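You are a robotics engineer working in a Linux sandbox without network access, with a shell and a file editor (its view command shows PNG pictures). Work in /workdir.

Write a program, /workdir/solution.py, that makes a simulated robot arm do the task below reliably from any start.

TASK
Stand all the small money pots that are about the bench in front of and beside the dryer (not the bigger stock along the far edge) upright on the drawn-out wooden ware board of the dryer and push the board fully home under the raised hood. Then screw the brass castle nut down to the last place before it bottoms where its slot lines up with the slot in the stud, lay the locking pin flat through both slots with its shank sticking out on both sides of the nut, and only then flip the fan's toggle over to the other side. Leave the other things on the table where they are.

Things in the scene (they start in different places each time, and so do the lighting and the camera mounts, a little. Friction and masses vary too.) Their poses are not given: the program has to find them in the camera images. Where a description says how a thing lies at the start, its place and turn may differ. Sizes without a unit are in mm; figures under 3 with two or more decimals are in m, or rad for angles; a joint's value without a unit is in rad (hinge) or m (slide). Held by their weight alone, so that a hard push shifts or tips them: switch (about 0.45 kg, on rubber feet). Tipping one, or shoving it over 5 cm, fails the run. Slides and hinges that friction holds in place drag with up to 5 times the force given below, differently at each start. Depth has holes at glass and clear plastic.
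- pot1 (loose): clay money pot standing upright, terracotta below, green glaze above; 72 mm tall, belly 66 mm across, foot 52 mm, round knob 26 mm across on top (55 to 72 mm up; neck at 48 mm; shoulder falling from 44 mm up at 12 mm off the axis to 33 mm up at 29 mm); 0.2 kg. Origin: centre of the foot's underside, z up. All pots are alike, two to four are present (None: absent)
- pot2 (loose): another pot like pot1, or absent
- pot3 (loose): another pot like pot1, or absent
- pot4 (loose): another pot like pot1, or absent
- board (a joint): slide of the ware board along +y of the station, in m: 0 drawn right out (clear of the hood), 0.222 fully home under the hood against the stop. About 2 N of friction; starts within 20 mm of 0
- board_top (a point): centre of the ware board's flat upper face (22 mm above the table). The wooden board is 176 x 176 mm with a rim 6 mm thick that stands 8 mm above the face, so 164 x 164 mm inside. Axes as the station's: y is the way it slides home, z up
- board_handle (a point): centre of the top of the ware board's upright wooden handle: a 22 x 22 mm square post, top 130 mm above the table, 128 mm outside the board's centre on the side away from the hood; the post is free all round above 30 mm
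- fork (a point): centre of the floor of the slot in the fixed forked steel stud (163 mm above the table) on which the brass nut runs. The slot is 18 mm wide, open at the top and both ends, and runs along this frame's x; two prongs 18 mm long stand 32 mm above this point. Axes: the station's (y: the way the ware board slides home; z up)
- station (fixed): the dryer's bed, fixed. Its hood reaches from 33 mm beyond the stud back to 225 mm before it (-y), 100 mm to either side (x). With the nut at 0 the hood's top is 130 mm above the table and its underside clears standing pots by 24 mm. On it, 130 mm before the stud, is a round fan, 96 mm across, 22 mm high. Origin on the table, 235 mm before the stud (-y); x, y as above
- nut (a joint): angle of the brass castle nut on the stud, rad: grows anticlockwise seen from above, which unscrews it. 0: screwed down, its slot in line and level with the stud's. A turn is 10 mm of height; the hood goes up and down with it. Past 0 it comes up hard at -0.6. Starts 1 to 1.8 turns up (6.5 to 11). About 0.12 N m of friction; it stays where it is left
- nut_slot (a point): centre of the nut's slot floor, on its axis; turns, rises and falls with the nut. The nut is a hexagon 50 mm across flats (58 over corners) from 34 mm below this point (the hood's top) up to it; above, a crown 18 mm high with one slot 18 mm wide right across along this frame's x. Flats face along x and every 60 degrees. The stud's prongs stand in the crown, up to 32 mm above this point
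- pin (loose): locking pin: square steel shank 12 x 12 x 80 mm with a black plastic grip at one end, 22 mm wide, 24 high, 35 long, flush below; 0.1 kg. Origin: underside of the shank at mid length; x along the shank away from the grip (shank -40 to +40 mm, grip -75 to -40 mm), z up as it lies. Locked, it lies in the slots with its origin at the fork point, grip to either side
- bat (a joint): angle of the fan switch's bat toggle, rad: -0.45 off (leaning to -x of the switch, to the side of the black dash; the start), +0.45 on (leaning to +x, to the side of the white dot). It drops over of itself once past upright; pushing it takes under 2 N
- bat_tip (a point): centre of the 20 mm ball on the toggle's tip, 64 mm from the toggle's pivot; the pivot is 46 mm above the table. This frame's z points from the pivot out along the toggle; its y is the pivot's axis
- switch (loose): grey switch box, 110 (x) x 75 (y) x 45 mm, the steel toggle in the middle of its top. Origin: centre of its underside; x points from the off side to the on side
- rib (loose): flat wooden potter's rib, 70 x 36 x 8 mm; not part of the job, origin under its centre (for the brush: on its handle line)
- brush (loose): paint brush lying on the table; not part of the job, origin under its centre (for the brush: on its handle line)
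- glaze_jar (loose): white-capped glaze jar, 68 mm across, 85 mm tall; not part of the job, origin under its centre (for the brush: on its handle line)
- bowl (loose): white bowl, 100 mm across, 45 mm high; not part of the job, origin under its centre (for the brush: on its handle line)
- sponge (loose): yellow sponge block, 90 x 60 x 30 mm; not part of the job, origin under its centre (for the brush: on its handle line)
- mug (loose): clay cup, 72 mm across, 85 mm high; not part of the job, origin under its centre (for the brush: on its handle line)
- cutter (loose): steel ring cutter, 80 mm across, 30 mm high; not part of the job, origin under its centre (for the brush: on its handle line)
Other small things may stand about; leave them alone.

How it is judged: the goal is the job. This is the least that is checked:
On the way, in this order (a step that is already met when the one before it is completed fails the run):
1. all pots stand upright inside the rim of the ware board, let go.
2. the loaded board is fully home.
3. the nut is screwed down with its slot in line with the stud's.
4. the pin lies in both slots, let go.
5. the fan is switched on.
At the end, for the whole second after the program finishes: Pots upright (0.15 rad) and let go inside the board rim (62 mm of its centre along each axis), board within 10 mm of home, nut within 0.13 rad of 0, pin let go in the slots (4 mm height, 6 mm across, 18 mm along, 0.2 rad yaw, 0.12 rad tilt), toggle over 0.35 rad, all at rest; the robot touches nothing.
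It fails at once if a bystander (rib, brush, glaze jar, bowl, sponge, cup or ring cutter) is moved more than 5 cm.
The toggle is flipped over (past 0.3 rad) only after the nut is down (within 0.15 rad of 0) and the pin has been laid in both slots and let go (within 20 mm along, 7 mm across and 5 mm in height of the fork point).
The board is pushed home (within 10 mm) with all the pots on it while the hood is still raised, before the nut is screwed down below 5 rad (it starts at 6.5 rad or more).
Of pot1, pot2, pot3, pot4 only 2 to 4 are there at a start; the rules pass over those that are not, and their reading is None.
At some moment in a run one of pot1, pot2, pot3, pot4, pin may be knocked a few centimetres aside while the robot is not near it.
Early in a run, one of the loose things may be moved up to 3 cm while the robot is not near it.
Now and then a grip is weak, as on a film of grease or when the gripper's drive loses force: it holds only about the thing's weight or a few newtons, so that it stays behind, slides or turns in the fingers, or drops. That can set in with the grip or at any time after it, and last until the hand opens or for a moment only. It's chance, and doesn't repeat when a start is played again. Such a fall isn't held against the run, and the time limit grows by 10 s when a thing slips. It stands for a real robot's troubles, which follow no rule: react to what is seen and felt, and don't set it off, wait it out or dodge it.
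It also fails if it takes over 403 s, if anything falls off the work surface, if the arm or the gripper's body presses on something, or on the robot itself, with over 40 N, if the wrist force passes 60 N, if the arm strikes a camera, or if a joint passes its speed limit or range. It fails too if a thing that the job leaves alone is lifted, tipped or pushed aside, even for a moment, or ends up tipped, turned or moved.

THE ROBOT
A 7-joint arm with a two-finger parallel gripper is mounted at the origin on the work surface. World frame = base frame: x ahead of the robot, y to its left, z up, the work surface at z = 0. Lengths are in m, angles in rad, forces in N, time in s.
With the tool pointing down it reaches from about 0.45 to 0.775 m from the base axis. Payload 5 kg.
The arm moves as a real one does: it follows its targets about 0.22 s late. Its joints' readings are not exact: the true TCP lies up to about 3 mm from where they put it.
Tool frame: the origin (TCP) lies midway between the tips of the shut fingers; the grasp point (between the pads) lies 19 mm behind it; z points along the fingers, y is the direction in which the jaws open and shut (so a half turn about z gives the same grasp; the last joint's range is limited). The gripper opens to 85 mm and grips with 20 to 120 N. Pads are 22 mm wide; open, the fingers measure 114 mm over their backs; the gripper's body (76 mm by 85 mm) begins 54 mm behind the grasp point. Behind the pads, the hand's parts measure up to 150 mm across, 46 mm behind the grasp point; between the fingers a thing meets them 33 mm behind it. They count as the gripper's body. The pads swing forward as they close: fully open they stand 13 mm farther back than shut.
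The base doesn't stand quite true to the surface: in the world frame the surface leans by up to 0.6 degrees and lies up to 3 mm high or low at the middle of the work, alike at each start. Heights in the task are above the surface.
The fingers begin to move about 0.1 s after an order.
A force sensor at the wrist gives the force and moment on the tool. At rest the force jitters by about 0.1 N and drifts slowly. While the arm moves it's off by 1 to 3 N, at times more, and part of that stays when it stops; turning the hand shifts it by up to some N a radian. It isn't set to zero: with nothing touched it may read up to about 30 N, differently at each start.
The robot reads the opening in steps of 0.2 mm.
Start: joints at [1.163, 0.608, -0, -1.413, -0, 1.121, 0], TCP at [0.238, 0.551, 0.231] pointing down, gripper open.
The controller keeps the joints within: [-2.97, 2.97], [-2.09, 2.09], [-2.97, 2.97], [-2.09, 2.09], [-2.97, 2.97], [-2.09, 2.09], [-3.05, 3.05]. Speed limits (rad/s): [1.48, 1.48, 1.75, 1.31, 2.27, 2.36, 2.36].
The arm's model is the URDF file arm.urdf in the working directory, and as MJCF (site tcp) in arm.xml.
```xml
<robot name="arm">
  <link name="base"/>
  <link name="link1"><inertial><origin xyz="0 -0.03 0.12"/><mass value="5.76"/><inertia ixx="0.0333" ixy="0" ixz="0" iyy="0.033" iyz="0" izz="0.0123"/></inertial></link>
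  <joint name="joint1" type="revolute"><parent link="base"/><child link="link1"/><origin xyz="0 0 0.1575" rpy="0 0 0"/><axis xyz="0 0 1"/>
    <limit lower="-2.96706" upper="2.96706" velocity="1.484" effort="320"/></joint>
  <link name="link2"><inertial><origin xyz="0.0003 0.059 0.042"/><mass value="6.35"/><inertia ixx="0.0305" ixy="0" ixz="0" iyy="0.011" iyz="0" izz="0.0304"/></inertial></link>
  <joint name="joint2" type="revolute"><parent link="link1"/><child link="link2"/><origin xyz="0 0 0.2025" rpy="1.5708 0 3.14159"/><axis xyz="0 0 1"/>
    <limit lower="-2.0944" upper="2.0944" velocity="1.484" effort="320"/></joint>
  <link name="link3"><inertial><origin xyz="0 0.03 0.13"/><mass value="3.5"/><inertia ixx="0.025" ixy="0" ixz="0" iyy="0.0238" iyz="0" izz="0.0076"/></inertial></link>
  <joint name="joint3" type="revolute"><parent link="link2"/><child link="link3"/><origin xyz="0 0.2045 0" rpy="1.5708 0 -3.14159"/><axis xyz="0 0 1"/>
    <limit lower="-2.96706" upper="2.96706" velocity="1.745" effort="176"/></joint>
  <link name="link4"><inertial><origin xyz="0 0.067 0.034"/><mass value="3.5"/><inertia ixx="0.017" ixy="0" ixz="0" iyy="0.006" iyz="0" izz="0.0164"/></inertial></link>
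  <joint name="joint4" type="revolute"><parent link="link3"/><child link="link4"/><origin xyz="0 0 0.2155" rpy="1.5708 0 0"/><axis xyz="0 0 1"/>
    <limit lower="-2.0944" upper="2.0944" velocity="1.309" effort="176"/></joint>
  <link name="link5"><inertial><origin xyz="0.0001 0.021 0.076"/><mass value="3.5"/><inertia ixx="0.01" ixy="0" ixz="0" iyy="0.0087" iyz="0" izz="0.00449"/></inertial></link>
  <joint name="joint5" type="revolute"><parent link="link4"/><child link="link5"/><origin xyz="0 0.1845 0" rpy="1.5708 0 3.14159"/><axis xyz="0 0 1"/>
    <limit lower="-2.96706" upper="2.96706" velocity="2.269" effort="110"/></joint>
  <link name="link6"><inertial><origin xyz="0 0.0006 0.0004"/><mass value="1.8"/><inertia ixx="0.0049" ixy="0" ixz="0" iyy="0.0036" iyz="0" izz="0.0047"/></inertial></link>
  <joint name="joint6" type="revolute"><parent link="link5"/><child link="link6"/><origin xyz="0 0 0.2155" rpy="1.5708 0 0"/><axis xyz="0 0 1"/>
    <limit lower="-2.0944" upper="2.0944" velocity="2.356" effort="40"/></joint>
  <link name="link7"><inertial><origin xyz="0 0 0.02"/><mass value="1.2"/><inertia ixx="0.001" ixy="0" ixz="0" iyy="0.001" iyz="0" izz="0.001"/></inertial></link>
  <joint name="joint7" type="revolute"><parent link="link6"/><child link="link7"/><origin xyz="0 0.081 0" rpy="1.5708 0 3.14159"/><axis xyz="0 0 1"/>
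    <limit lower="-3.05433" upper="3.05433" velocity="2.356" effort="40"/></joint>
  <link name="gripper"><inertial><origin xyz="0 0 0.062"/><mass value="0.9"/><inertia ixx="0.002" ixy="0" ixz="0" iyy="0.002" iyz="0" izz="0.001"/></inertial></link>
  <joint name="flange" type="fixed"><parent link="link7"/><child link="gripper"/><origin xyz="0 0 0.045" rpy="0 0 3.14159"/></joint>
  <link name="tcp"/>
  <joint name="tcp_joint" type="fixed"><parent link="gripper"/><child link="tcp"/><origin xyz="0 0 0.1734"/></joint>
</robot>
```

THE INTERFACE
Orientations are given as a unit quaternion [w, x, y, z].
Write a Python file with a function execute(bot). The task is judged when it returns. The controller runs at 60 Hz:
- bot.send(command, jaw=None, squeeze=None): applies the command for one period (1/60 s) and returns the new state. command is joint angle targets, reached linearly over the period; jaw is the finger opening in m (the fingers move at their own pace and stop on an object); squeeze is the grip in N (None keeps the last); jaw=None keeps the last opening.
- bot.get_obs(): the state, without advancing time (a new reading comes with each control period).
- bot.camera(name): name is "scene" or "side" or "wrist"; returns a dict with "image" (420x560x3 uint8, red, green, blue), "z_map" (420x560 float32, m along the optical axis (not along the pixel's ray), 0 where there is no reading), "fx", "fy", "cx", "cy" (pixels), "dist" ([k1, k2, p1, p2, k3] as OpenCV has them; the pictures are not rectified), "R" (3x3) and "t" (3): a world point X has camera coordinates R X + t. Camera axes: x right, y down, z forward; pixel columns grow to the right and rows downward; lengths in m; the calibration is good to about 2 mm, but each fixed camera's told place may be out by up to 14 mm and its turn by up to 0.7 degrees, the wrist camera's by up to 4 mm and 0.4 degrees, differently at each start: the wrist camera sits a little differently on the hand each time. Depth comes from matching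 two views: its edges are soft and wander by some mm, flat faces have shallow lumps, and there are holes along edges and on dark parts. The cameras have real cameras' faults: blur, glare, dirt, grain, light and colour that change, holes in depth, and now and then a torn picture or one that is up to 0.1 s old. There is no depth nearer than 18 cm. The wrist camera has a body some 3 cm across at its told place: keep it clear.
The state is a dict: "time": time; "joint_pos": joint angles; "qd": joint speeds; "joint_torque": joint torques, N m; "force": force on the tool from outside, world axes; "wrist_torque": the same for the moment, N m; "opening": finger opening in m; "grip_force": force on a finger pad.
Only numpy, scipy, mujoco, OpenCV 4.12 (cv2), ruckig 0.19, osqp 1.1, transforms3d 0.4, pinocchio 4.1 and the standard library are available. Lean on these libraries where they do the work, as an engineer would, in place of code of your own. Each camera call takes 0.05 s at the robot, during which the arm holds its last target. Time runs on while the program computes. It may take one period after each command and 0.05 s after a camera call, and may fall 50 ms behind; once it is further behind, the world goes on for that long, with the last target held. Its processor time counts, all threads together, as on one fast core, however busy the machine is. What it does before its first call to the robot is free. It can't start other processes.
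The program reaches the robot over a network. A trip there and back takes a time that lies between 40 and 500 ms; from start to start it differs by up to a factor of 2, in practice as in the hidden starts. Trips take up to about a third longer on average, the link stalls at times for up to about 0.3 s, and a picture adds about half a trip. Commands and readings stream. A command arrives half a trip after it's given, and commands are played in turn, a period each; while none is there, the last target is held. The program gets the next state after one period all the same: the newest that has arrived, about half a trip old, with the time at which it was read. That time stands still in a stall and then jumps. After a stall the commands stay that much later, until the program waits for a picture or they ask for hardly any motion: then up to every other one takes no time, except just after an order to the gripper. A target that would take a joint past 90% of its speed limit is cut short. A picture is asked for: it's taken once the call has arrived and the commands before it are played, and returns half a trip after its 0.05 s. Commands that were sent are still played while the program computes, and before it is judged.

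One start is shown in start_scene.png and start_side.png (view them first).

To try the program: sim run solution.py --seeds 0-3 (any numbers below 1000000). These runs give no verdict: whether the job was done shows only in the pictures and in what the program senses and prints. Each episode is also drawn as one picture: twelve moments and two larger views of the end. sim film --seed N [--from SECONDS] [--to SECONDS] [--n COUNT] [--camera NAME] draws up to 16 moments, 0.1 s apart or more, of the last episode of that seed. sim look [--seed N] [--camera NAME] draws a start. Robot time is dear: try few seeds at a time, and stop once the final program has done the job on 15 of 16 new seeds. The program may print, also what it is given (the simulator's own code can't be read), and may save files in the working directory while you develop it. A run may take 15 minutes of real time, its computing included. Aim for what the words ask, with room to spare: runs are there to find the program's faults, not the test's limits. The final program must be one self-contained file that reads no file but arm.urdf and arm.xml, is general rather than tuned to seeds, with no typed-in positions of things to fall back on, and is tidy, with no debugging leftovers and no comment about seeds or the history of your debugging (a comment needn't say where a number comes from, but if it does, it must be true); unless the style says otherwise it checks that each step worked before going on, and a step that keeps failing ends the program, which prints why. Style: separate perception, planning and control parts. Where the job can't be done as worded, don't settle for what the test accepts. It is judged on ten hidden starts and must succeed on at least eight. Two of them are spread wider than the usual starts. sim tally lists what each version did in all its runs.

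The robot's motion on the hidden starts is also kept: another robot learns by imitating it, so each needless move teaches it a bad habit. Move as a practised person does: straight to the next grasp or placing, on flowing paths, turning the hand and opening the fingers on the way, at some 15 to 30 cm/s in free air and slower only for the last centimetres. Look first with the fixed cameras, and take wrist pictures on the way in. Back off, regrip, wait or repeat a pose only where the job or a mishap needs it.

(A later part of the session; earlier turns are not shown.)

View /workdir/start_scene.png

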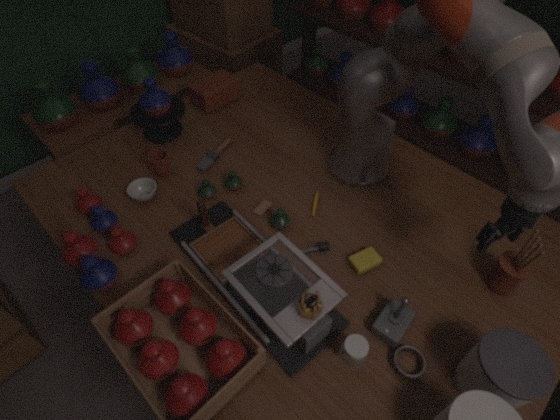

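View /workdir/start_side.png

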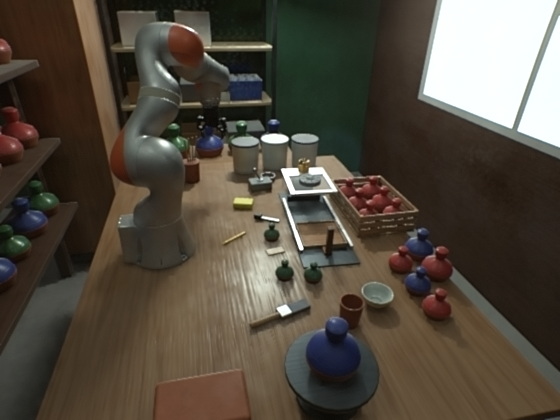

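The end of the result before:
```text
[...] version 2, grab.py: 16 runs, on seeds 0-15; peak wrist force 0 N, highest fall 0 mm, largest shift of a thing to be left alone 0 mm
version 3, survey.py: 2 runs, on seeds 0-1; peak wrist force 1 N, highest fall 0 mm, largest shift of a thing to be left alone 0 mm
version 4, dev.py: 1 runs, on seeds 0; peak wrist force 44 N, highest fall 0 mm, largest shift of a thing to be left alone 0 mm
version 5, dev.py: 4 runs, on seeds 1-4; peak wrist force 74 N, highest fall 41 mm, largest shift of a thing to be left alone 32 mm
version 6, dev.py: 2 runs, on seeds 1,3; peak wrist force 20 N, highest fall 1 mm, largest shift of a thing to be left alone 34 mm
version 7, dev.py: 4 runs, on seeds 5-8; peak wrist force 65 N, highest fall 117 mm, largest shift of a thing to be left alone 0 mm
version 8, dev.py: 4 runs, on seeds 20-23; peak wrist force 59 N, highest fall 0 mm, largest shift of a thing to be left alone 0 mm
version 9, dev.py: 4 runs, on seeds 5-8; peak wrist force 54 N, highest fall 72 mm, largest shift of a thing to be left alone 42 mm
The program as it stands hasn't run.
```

```bash
cd /workdir && sed -n 296,410p src/2_plan.py; cat t1.py; ls data; cat last.log | head -120
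```

```text
    angles[0] = hand[3] + wrap(angles[0] - hand[3])
    return np.r_[to[:3] + turn @ (hand[:3] - thing[:3]), angles]


def free_places(bench, centre, radii):
    """Places on the table round a centre, nearest first, with the table's height."""
    for radius in radii:
        for place in ring(radius, 0.0, 12 if radius else 1, centre):
            if not bench.dryer.covers(place, 0.02):
                yield np.r_[place[:2], bench.table_z(place)]


# --- Pots

POT_JAW = 0.048
KNOB_REACH = 0.014      # how far the fingertips pass the middle of the knob
BOARD_SLOTS = [(0.040, 0.040), (0.040, -0.040), (-0.040, 0.040), (-0.040, -0.040)]
TURNS = np.arange(-12, 13) * np.pi / 12


def is_loaded(pot, dryer):
    x, y, z = to_local(dryer.pose, pot[:3])
    return max(abs(x), abs(y - dryer.board)) < 0.056 and abs(z - BOARD_FACE) < 0.006 and pot_tilt(pot) < 0.1


def board_slots(dryer):
    return [dryer.point(x, dryer.board + y, BOARD_FACE) for x, y in BOARD_SLOTS]


def free_slots(bench):
    """The places on the board that have room for a pot, nearest to the robot first."""
    free = [slot for slot in board_slots(bench.dryer)
            if all(apart(slot, belly(pot)) > 2 * POT_RADIUS + 0.004 and apart(slot, knob(pot)) > 0.05
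                   for pot in bench.pots)]
    return sorted(free, key=lambda slot: np.hypot(*slot[:2]))


def waiting_pots(bench):
    """The pots still to be moved: those not on the board, and any on it that leave them no room."""
    dryer = bench.dryer
    waiting = [pot for pot in bench.pots if not is_loaded(pot, dryer)]
    if len(free_slots(bench)) < len(waiting):
        waiting += [pot for pot in bench.pots
                    if is_loaded(pot, dryer) and apart(np.array(board_slots(dryer)), pot).min() > 0.009]
    return waiting


def knob_pose(pot, yaw, pitch=0.0, reach=KNOB_REACH):
    """The hand's pose that holds a pot's knob between the pads."""
    pose = make_pose(knob(pot), yaw, pitch)
    return np.r_[to_world(pose, [0, 0, -reach]), pose[3:]]


def plan_knob_grasp(bench, pot, yaw_now, turn_cost=1.0, strict=True):
    """The grasp on a standing pot's knob that needs little turn and lean and leaves the hand room."""
    terrain, hand, options = bench.terrain(without=pot), hand_points(POT_JAW + 0.01), []
    for turn in TURNS:
        pose = leaned(knob_pose(pot, yaw_now + turn))
        if pose is not None:
            pose = knob_pose(pot, pose[3], pose[4] + 0.02 * np.sign(pose[4]))
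            cramped = max(0.0, 0.015 - terrain.gaps(pose, hand))
            if reachable(pose) and (cramped < 0.02 or not strict):
                options.append((turn_cost * abs(turn) + 6 * abs(pose[4]) + 300 * cramped, pose))
    if not options:
        raise StepFailed("a pot stands where the hand cannot get at it")
    return cheapest(options)


def plan_set_down(bench, grasp, pot, slot):
    """The hand's pose that stands the held pot on a place, turned so that the hand has room."""
    terrain, hand, options = bench.terrain(), hand_points(POT_JAW + 0.016), []
    lowest = to_world(pot, POT_POINTS)[:, 2].min()
    foot = to_local(grasp, np.r_[belly(pot)[:2], lowest])
    for turn in TURNS:
        pose = grasp + [0, 0, 0, turn, 0, 0]
        pose[:3] += slot - to_world(pose, foot)
        if reachable(pose):
            options.append((abs(turn) + 300 * max(0.0, 0.02 - terrain.gaps(pose, hand)), pose))
    if not options:
        raise StepFailed("the board is out of reach")
    return cheapest(options)


def can_run(kinematics, joints, waypoints):
    """Whether the arm can pass through the waypoints without nearing a limit or straightening its wrist."""
    try:
        return kinematics.follow(smooth_path(waypoints, 0.015), joints)[:, 5].min() > 0.2
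    except StepFailed:
        return False


def plan_righting(bench, kinematics, joints, hand_now, pot):
    """Grasp and set-down that stand a lying pot up by its knob, and the pot's pose after it.

    The hand takes the knob leaning one way and puts the pot down leaning the other.  Where the
    arm cannot swing that far, the pot is left tilted a little and rocks upright by itself; failing
    that it is only laid down again with its knob pointing away from the robot, for a second try.
    """
    terrain, hand, axis = bench.terrain(without=pot), hand_points(POT_JAW), rotation(pot)[:, 2]
    pot = make_pose(pot[:3], np.arctan2(axis[1], axis[0]), pot_tilt(pot))

    def has_room(pose):
        return LEAST_REACH < np.linalg.norm(wrist_centre(pose)) < 0.8 and terrain.gaps(pose, hand) > 0.002

    grasps = []
    for lean, side, reach in itertools.product((0.9, 0.75, 0.6, 0.4, 0.2, 0.0, -0.2), (0, 1), (0.009, 0.004)):
        grasp = knob_pose(pot, nearest_yaw(pot, pot[3] + side * np.pi), lean * (1 - 2 * side), reach)
        if (has_room(grasp) and pot_shape(to_local(pot, to_world(grasp, hand))).min() > 0.002
                and can_run(kinematics, joints, [hand_now, raised(grasp, 0.07), grasp])):
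            grasps.append((lean, grasp))
    places = [place for place in free_places(bench, belly(pot), (0.0, 0.05, 0.1, 0.15, 0.22))
              if terrain.gaps(make_pose(place), ring(0.05, 0.0, 24)) > -0.003
              and terrain.gaps(make_pose(place), POT_POINTS) > -0.003]
    options = []
    for (lean, grasp), left in itertools.product(grasps, (0.0, 0.2, 0.4, pot[4])):
from rp import *
for f in sorted(glob.glob('data/s_*')):
    d=pickle.load(open(f,'rb'));v=View(d['scene'][0],fixed=True);dr=find_dryer(v)
    print(f,*[(round(float(m),2),p[[0,1,3]].round(2)) for m,p in find_pins(v,dr) if not dr.covers(p[:3],.01)])
run0.pkl
run1.pkl
run2.pkl
run20.pkl
run21.pkl
run22.pkl
run23.pkl
run3.pkl
run4.pkl
run5.pkl
run6.pkl
run7.pkl
run8.pkl
s_000.pkl
s_001.pkl
s_002.pkl
s_003.pkl
s_004.pkl
s_005.pkl
s_006.pkl
s_007.pkl
s_008.pkl
s_009.pkl
s_010.pkl
s_011.pkl
s_012.pkl
s_013.pkl
s_014.pkl
s_015.pkl
v0.pkl
v1.pkl
seed 5: ran (139.7 s, 3.8 s of it while the program computed)
  peaks (forces smoothed over 0.04 s; joint_speed as a share of its limit): {'wrist_N': 22.09, 'joint_speed': 0.68}
  printed:
    data/r_538640090915.pkl
       0.0 s  found the dryer and 3 pots
       inject at [ 0.4798 -0.3915  0.089 ]
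      12.1 s  the pot slipped from the fingers
      21.3 s  set a pot on the board
       inject at [ 0.4303 -0.018   0.0861]
      27.8 s  the pot slipped from the fingers
      35.7 s  set a pot on the board
       inject at [ 0.4952 -0.1963  0.0911]
      42.4 s  the pot has slid in the fingers
      44.1 s  set a pot on the board
      46.1 s  3 pots stand on the board
      54.2 s  the board is home 0.0002
      56.2 s  nut [0.6296 0.1468 0.1835] 10.69367409441424 None Dryer(pose=array([ 0.6268,  0.1489,  0.0009, -0.0384,  0.    ,  0.    ]), board=-0.133, lift=np.float64(0.017582819277360825), slope=array([-0.0071,  0.008 ]))
      62.9 s  stroke -5.552285050833233 0.04897 [0.2446 0.2846 0.1305 0.0896]
      71.4 s  stroke -5.141389043581007 0.04897 [-0.0088  0.0882 -0.029   0.021 ]
      74.1 s  nut [0.6291 0.1472 0.1663] 0.015886100620215116 [ 0.6299  0.1472  0.1664 -0.0384  0.      0.    ] Dryer(pose=array([ 0.6296,  0.1468,  0.0009, -0.0384,  0.    ,  0.    ]), board=-0.133, lift=np.float64(0.01701951091939774), slope=array([-0.0071,  0.008 ]))
      74.1 s  the nut is down with its slot in line
      76.3 s  pin [0.4299 0.1056 0.0018 5.6084 0.     0.    ] [ 0.3844  0.142   0.0071 -0.6748  0.12    0.    ] 0.044 True
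       inject at [0.4082 0.1429 0.1379]
      81.0 s  the pin slipped from the fingers
      82.7 s  pin [0.4769 0.118  0.0016 5.6859 0.0013 0.    ] [ 0.4293  0.1504  0.0057 -0.5973  0.      0.    ] 0.044 True
       inject at [0.4398 0.1503 0.1667]
      87.3 s  the pin slipped from the fingers
      94.7 s  pin [0.4059 0.1978 0.0206 2.5383 0.1483 3.1416] [0.4542 0.1645 0.0092 2.5383 0.     0.    ] 0.044 True
      96.5 s  the pin has fallen over: rolling it upright
     102.6 s  pin [0.394  0.1932 0.0207 2.3668 0.1449 3.1416] [0.4359 0.1522 0.0091 2.3668 0.     0.    ] 0.044 True
     104.5 s  the pin has fallen over: rolling it upright
     110.0 s  pin [0.3882 0.1851 0.0207 2.9152 0.1473 3.1416] [0.4453 0.1719 0.0093 2.9152 0.     0.    ] 0.044 True
     111.9 s  the pin has fallen over: rolling it upright
     117.4 s  pin [0.3797 0.1754 0.0205 2.76   0.1487 3.1416] [0.4341 0.1535 0.0092 2.76   0.     0.    ] 0.044 True
     119.3 s  the pin has fallen over: rolling it upright
     124.9 s  pin [0.374  0.1676 0.0207 2.6844 0.1493 3.1416] [0.4266 0.1417 0.0094 2.6844 0.     0.    ] 0.044 True
     126.9 s  the pin has fallen over: rolling it upright
     132.5 s  pin [0.3613 0.1582 0.0205 2.5118 0.1473 3.1416] [0.4087 0.1237 0.009  2.5118 0.     0.    ] 0.044 True
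     134.4 s  the pin has fallen over: rolling it upright
    Stopped: the pin does not stay in the slots.
seed 6: ran (61.43 s, 3.48 s of it while the program computed)
  peaks (forces smoothed over 0.04 s; joint_speed as a share of its limit): {'wrist_N': 48.21, 'joint_speed': 0.67}
  printed:
    data/r_538591121046.pkl
       0.0 s  found the dryer and 3 pots
       inject at [ 0.4657 -0.0397  0.0896]
      10.3 s  the pot has slid in the fingers
      14.0 s  set a pot on the board
      21.2 s  set a pot on the board
       inject at [ 0.467  -0.3513  0.1265]
      27.7 s  the pot slipped from the fingers
      34.9 s  the pot has slid in the fingers
      37.1 s  set a pot on the board
    Stopped: a pot is missing.
seed 7: ran (78.98 s, 4.98 s of it while the program computed)
  peaks (forces smoothed over 0.04 s; joint_speed as a share of its limit): {'wrist_N': 25.13, 'joint_speed': 0.67}
  printed:
    data/r_538581123574.pkl
       0.0 s  found the dryer and 4 pots
       inject at [ 0.4448 -0.1438  0.0875]
      11.3 s  the pot slipped from the fingers
      19.8 s  set a pot on the board
       inject at [ 0.5495 -0.1061  0.0897]
      26.1 s  the pot has slid in the fingers
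      27.8 s  set a pot on the board
      35.3 s  set a pot on the board
       inject at [ 0.4605 -0.3679  0.1107]
      41.9 s  the pot slipped from the fingers
      48.1 s  the pot has slid in the fingers
      49.5 s  the pot slipped from the fingers
       inject at [ 0.5135 -0.1167  0.1059]
      54.9 s  the pot slipped from the fingers
    Stopped: a pot fell and cannot be found.
seed 8: ran (95.51 s, 5.6 s of it while the program computed)
  peaks (forces smoothed over 0.04 s; joint_speed as a share of its limit): {'wrist_N': 54.48, 'joint_speed': 0.67}
  printed:
    data/r_538619400352.pkl
       0.0 s  found the dryer and 4 pots
       inject at [ 0.4477 -0.0728  0.0857]
      10.9 s  the pot slipped from the fingers
      18.5 s  set a pot on the board
       inject at [ 0.5927 -0.0811  0.0896]
      25.2 s  the pot slipped from the fingers
      30.8 s  set a pot on the board
       inject at [ 0.5327 -0.3117  0.092 ]
      37.2 s  the pot slipped from the fingers
      47.5 s  there is no pot where one was expected
      54.5 s  set a pot on the board
      63.0 s  there is no pot where one was expected
      68.3 s  a pot has fallen over: standing it up [ 0.4945 -0.2826  0.0368  2.865   1.9044  0.    ]
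      68.3 s  [ 0.4376 -0.2664  0.0121 -3.4182  0.2     0.    ] [ 0.4339 -0.2276  0.0218 -1.3238  0.2    -0.    ] [ 0.4195 -0.1702  0.0465  4.9594  1.9044  0.    ]
      79.0 s  a pot has fallen over: standing it up [ 0.4176 -0.1738  0.0382  4.98    1.9142  0.    ]
      79.0 s  [ 0.4326 -0.2284  0.0143 -1.3032  0.9     0.    ] [ 0.4222 -0.247   0.0685 -1.8268 -1.0142  0.    ] [ 0.4231 -0.2437  0.0071 -1.8268  0.      0.    ]
      91.8 s  the pot has slid in the fingers
      92.4 s  the pot slipped from the fingers
    Traceback (most recent call last):
      File "/workdir/dev.py", line 1971, in execute
        try: _execute(r)
             ~~~~~~~~^^^
      File "/workdir/dev.py", line 1924, in execute
        job.run()
        ~~~~~~~^^
      File "/workdir/dev.py", line 1397, in run
        self.load_pots()
        ~~~~~~~~~~~~~~^^
      File "/workdir/dev.py", line 1516, in load_pots
        self.load_pot(min(waiting, key=lambda pot: (not self.dryer.covers(pot[:3]), apart(pot, self.arm.pose))))
        ~~~~~~~~~~~~~^^^^^^^^^^^^^^^^^^^^^^^^^^^^^^^^^^^^^^^^^^^^^^^^^^^^^^^^^^^^^^^^^^^^^^^^^^^^^^^^^^^^^^^^^^^
      File "/workdir/dev.py", line 1595, in load_pot
        if self.carry_pot(grasp, pot, goal, POT_SQUEEZE, rise=0.035, drop=0.012):
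           ~~~~~~~~~~~~~~^^^^^^^^^^^^^^^^^^^^^^^^^^^^^^^^^^^^^^^^^^^^^^^^^^^^^^^
      File "/workdir/dev.py", line 1626, in carry_pot
        self.find_fallen_pot(watch.lost_at)
        ~~~~~~~~~~~~~~~~~~~~^^^^^^^^^^^^^^^
      File "/workdir/dev.py", line 1640, in find_fallen_pot
        if self.look(turned_up, 2):
           ~~~~~~~~~^^^^^^^^^^^^^^
      File "/workdir/dev.py", line 1426, in look
        result = find(self.arm.wrist_view(0.25 if attempt == 0 else 0.05))
                      ~~~~~~~~~~~~~~~~~~~^^^^^^^^^^^^^^^^^^^^^^^^^^^^^^^^
```

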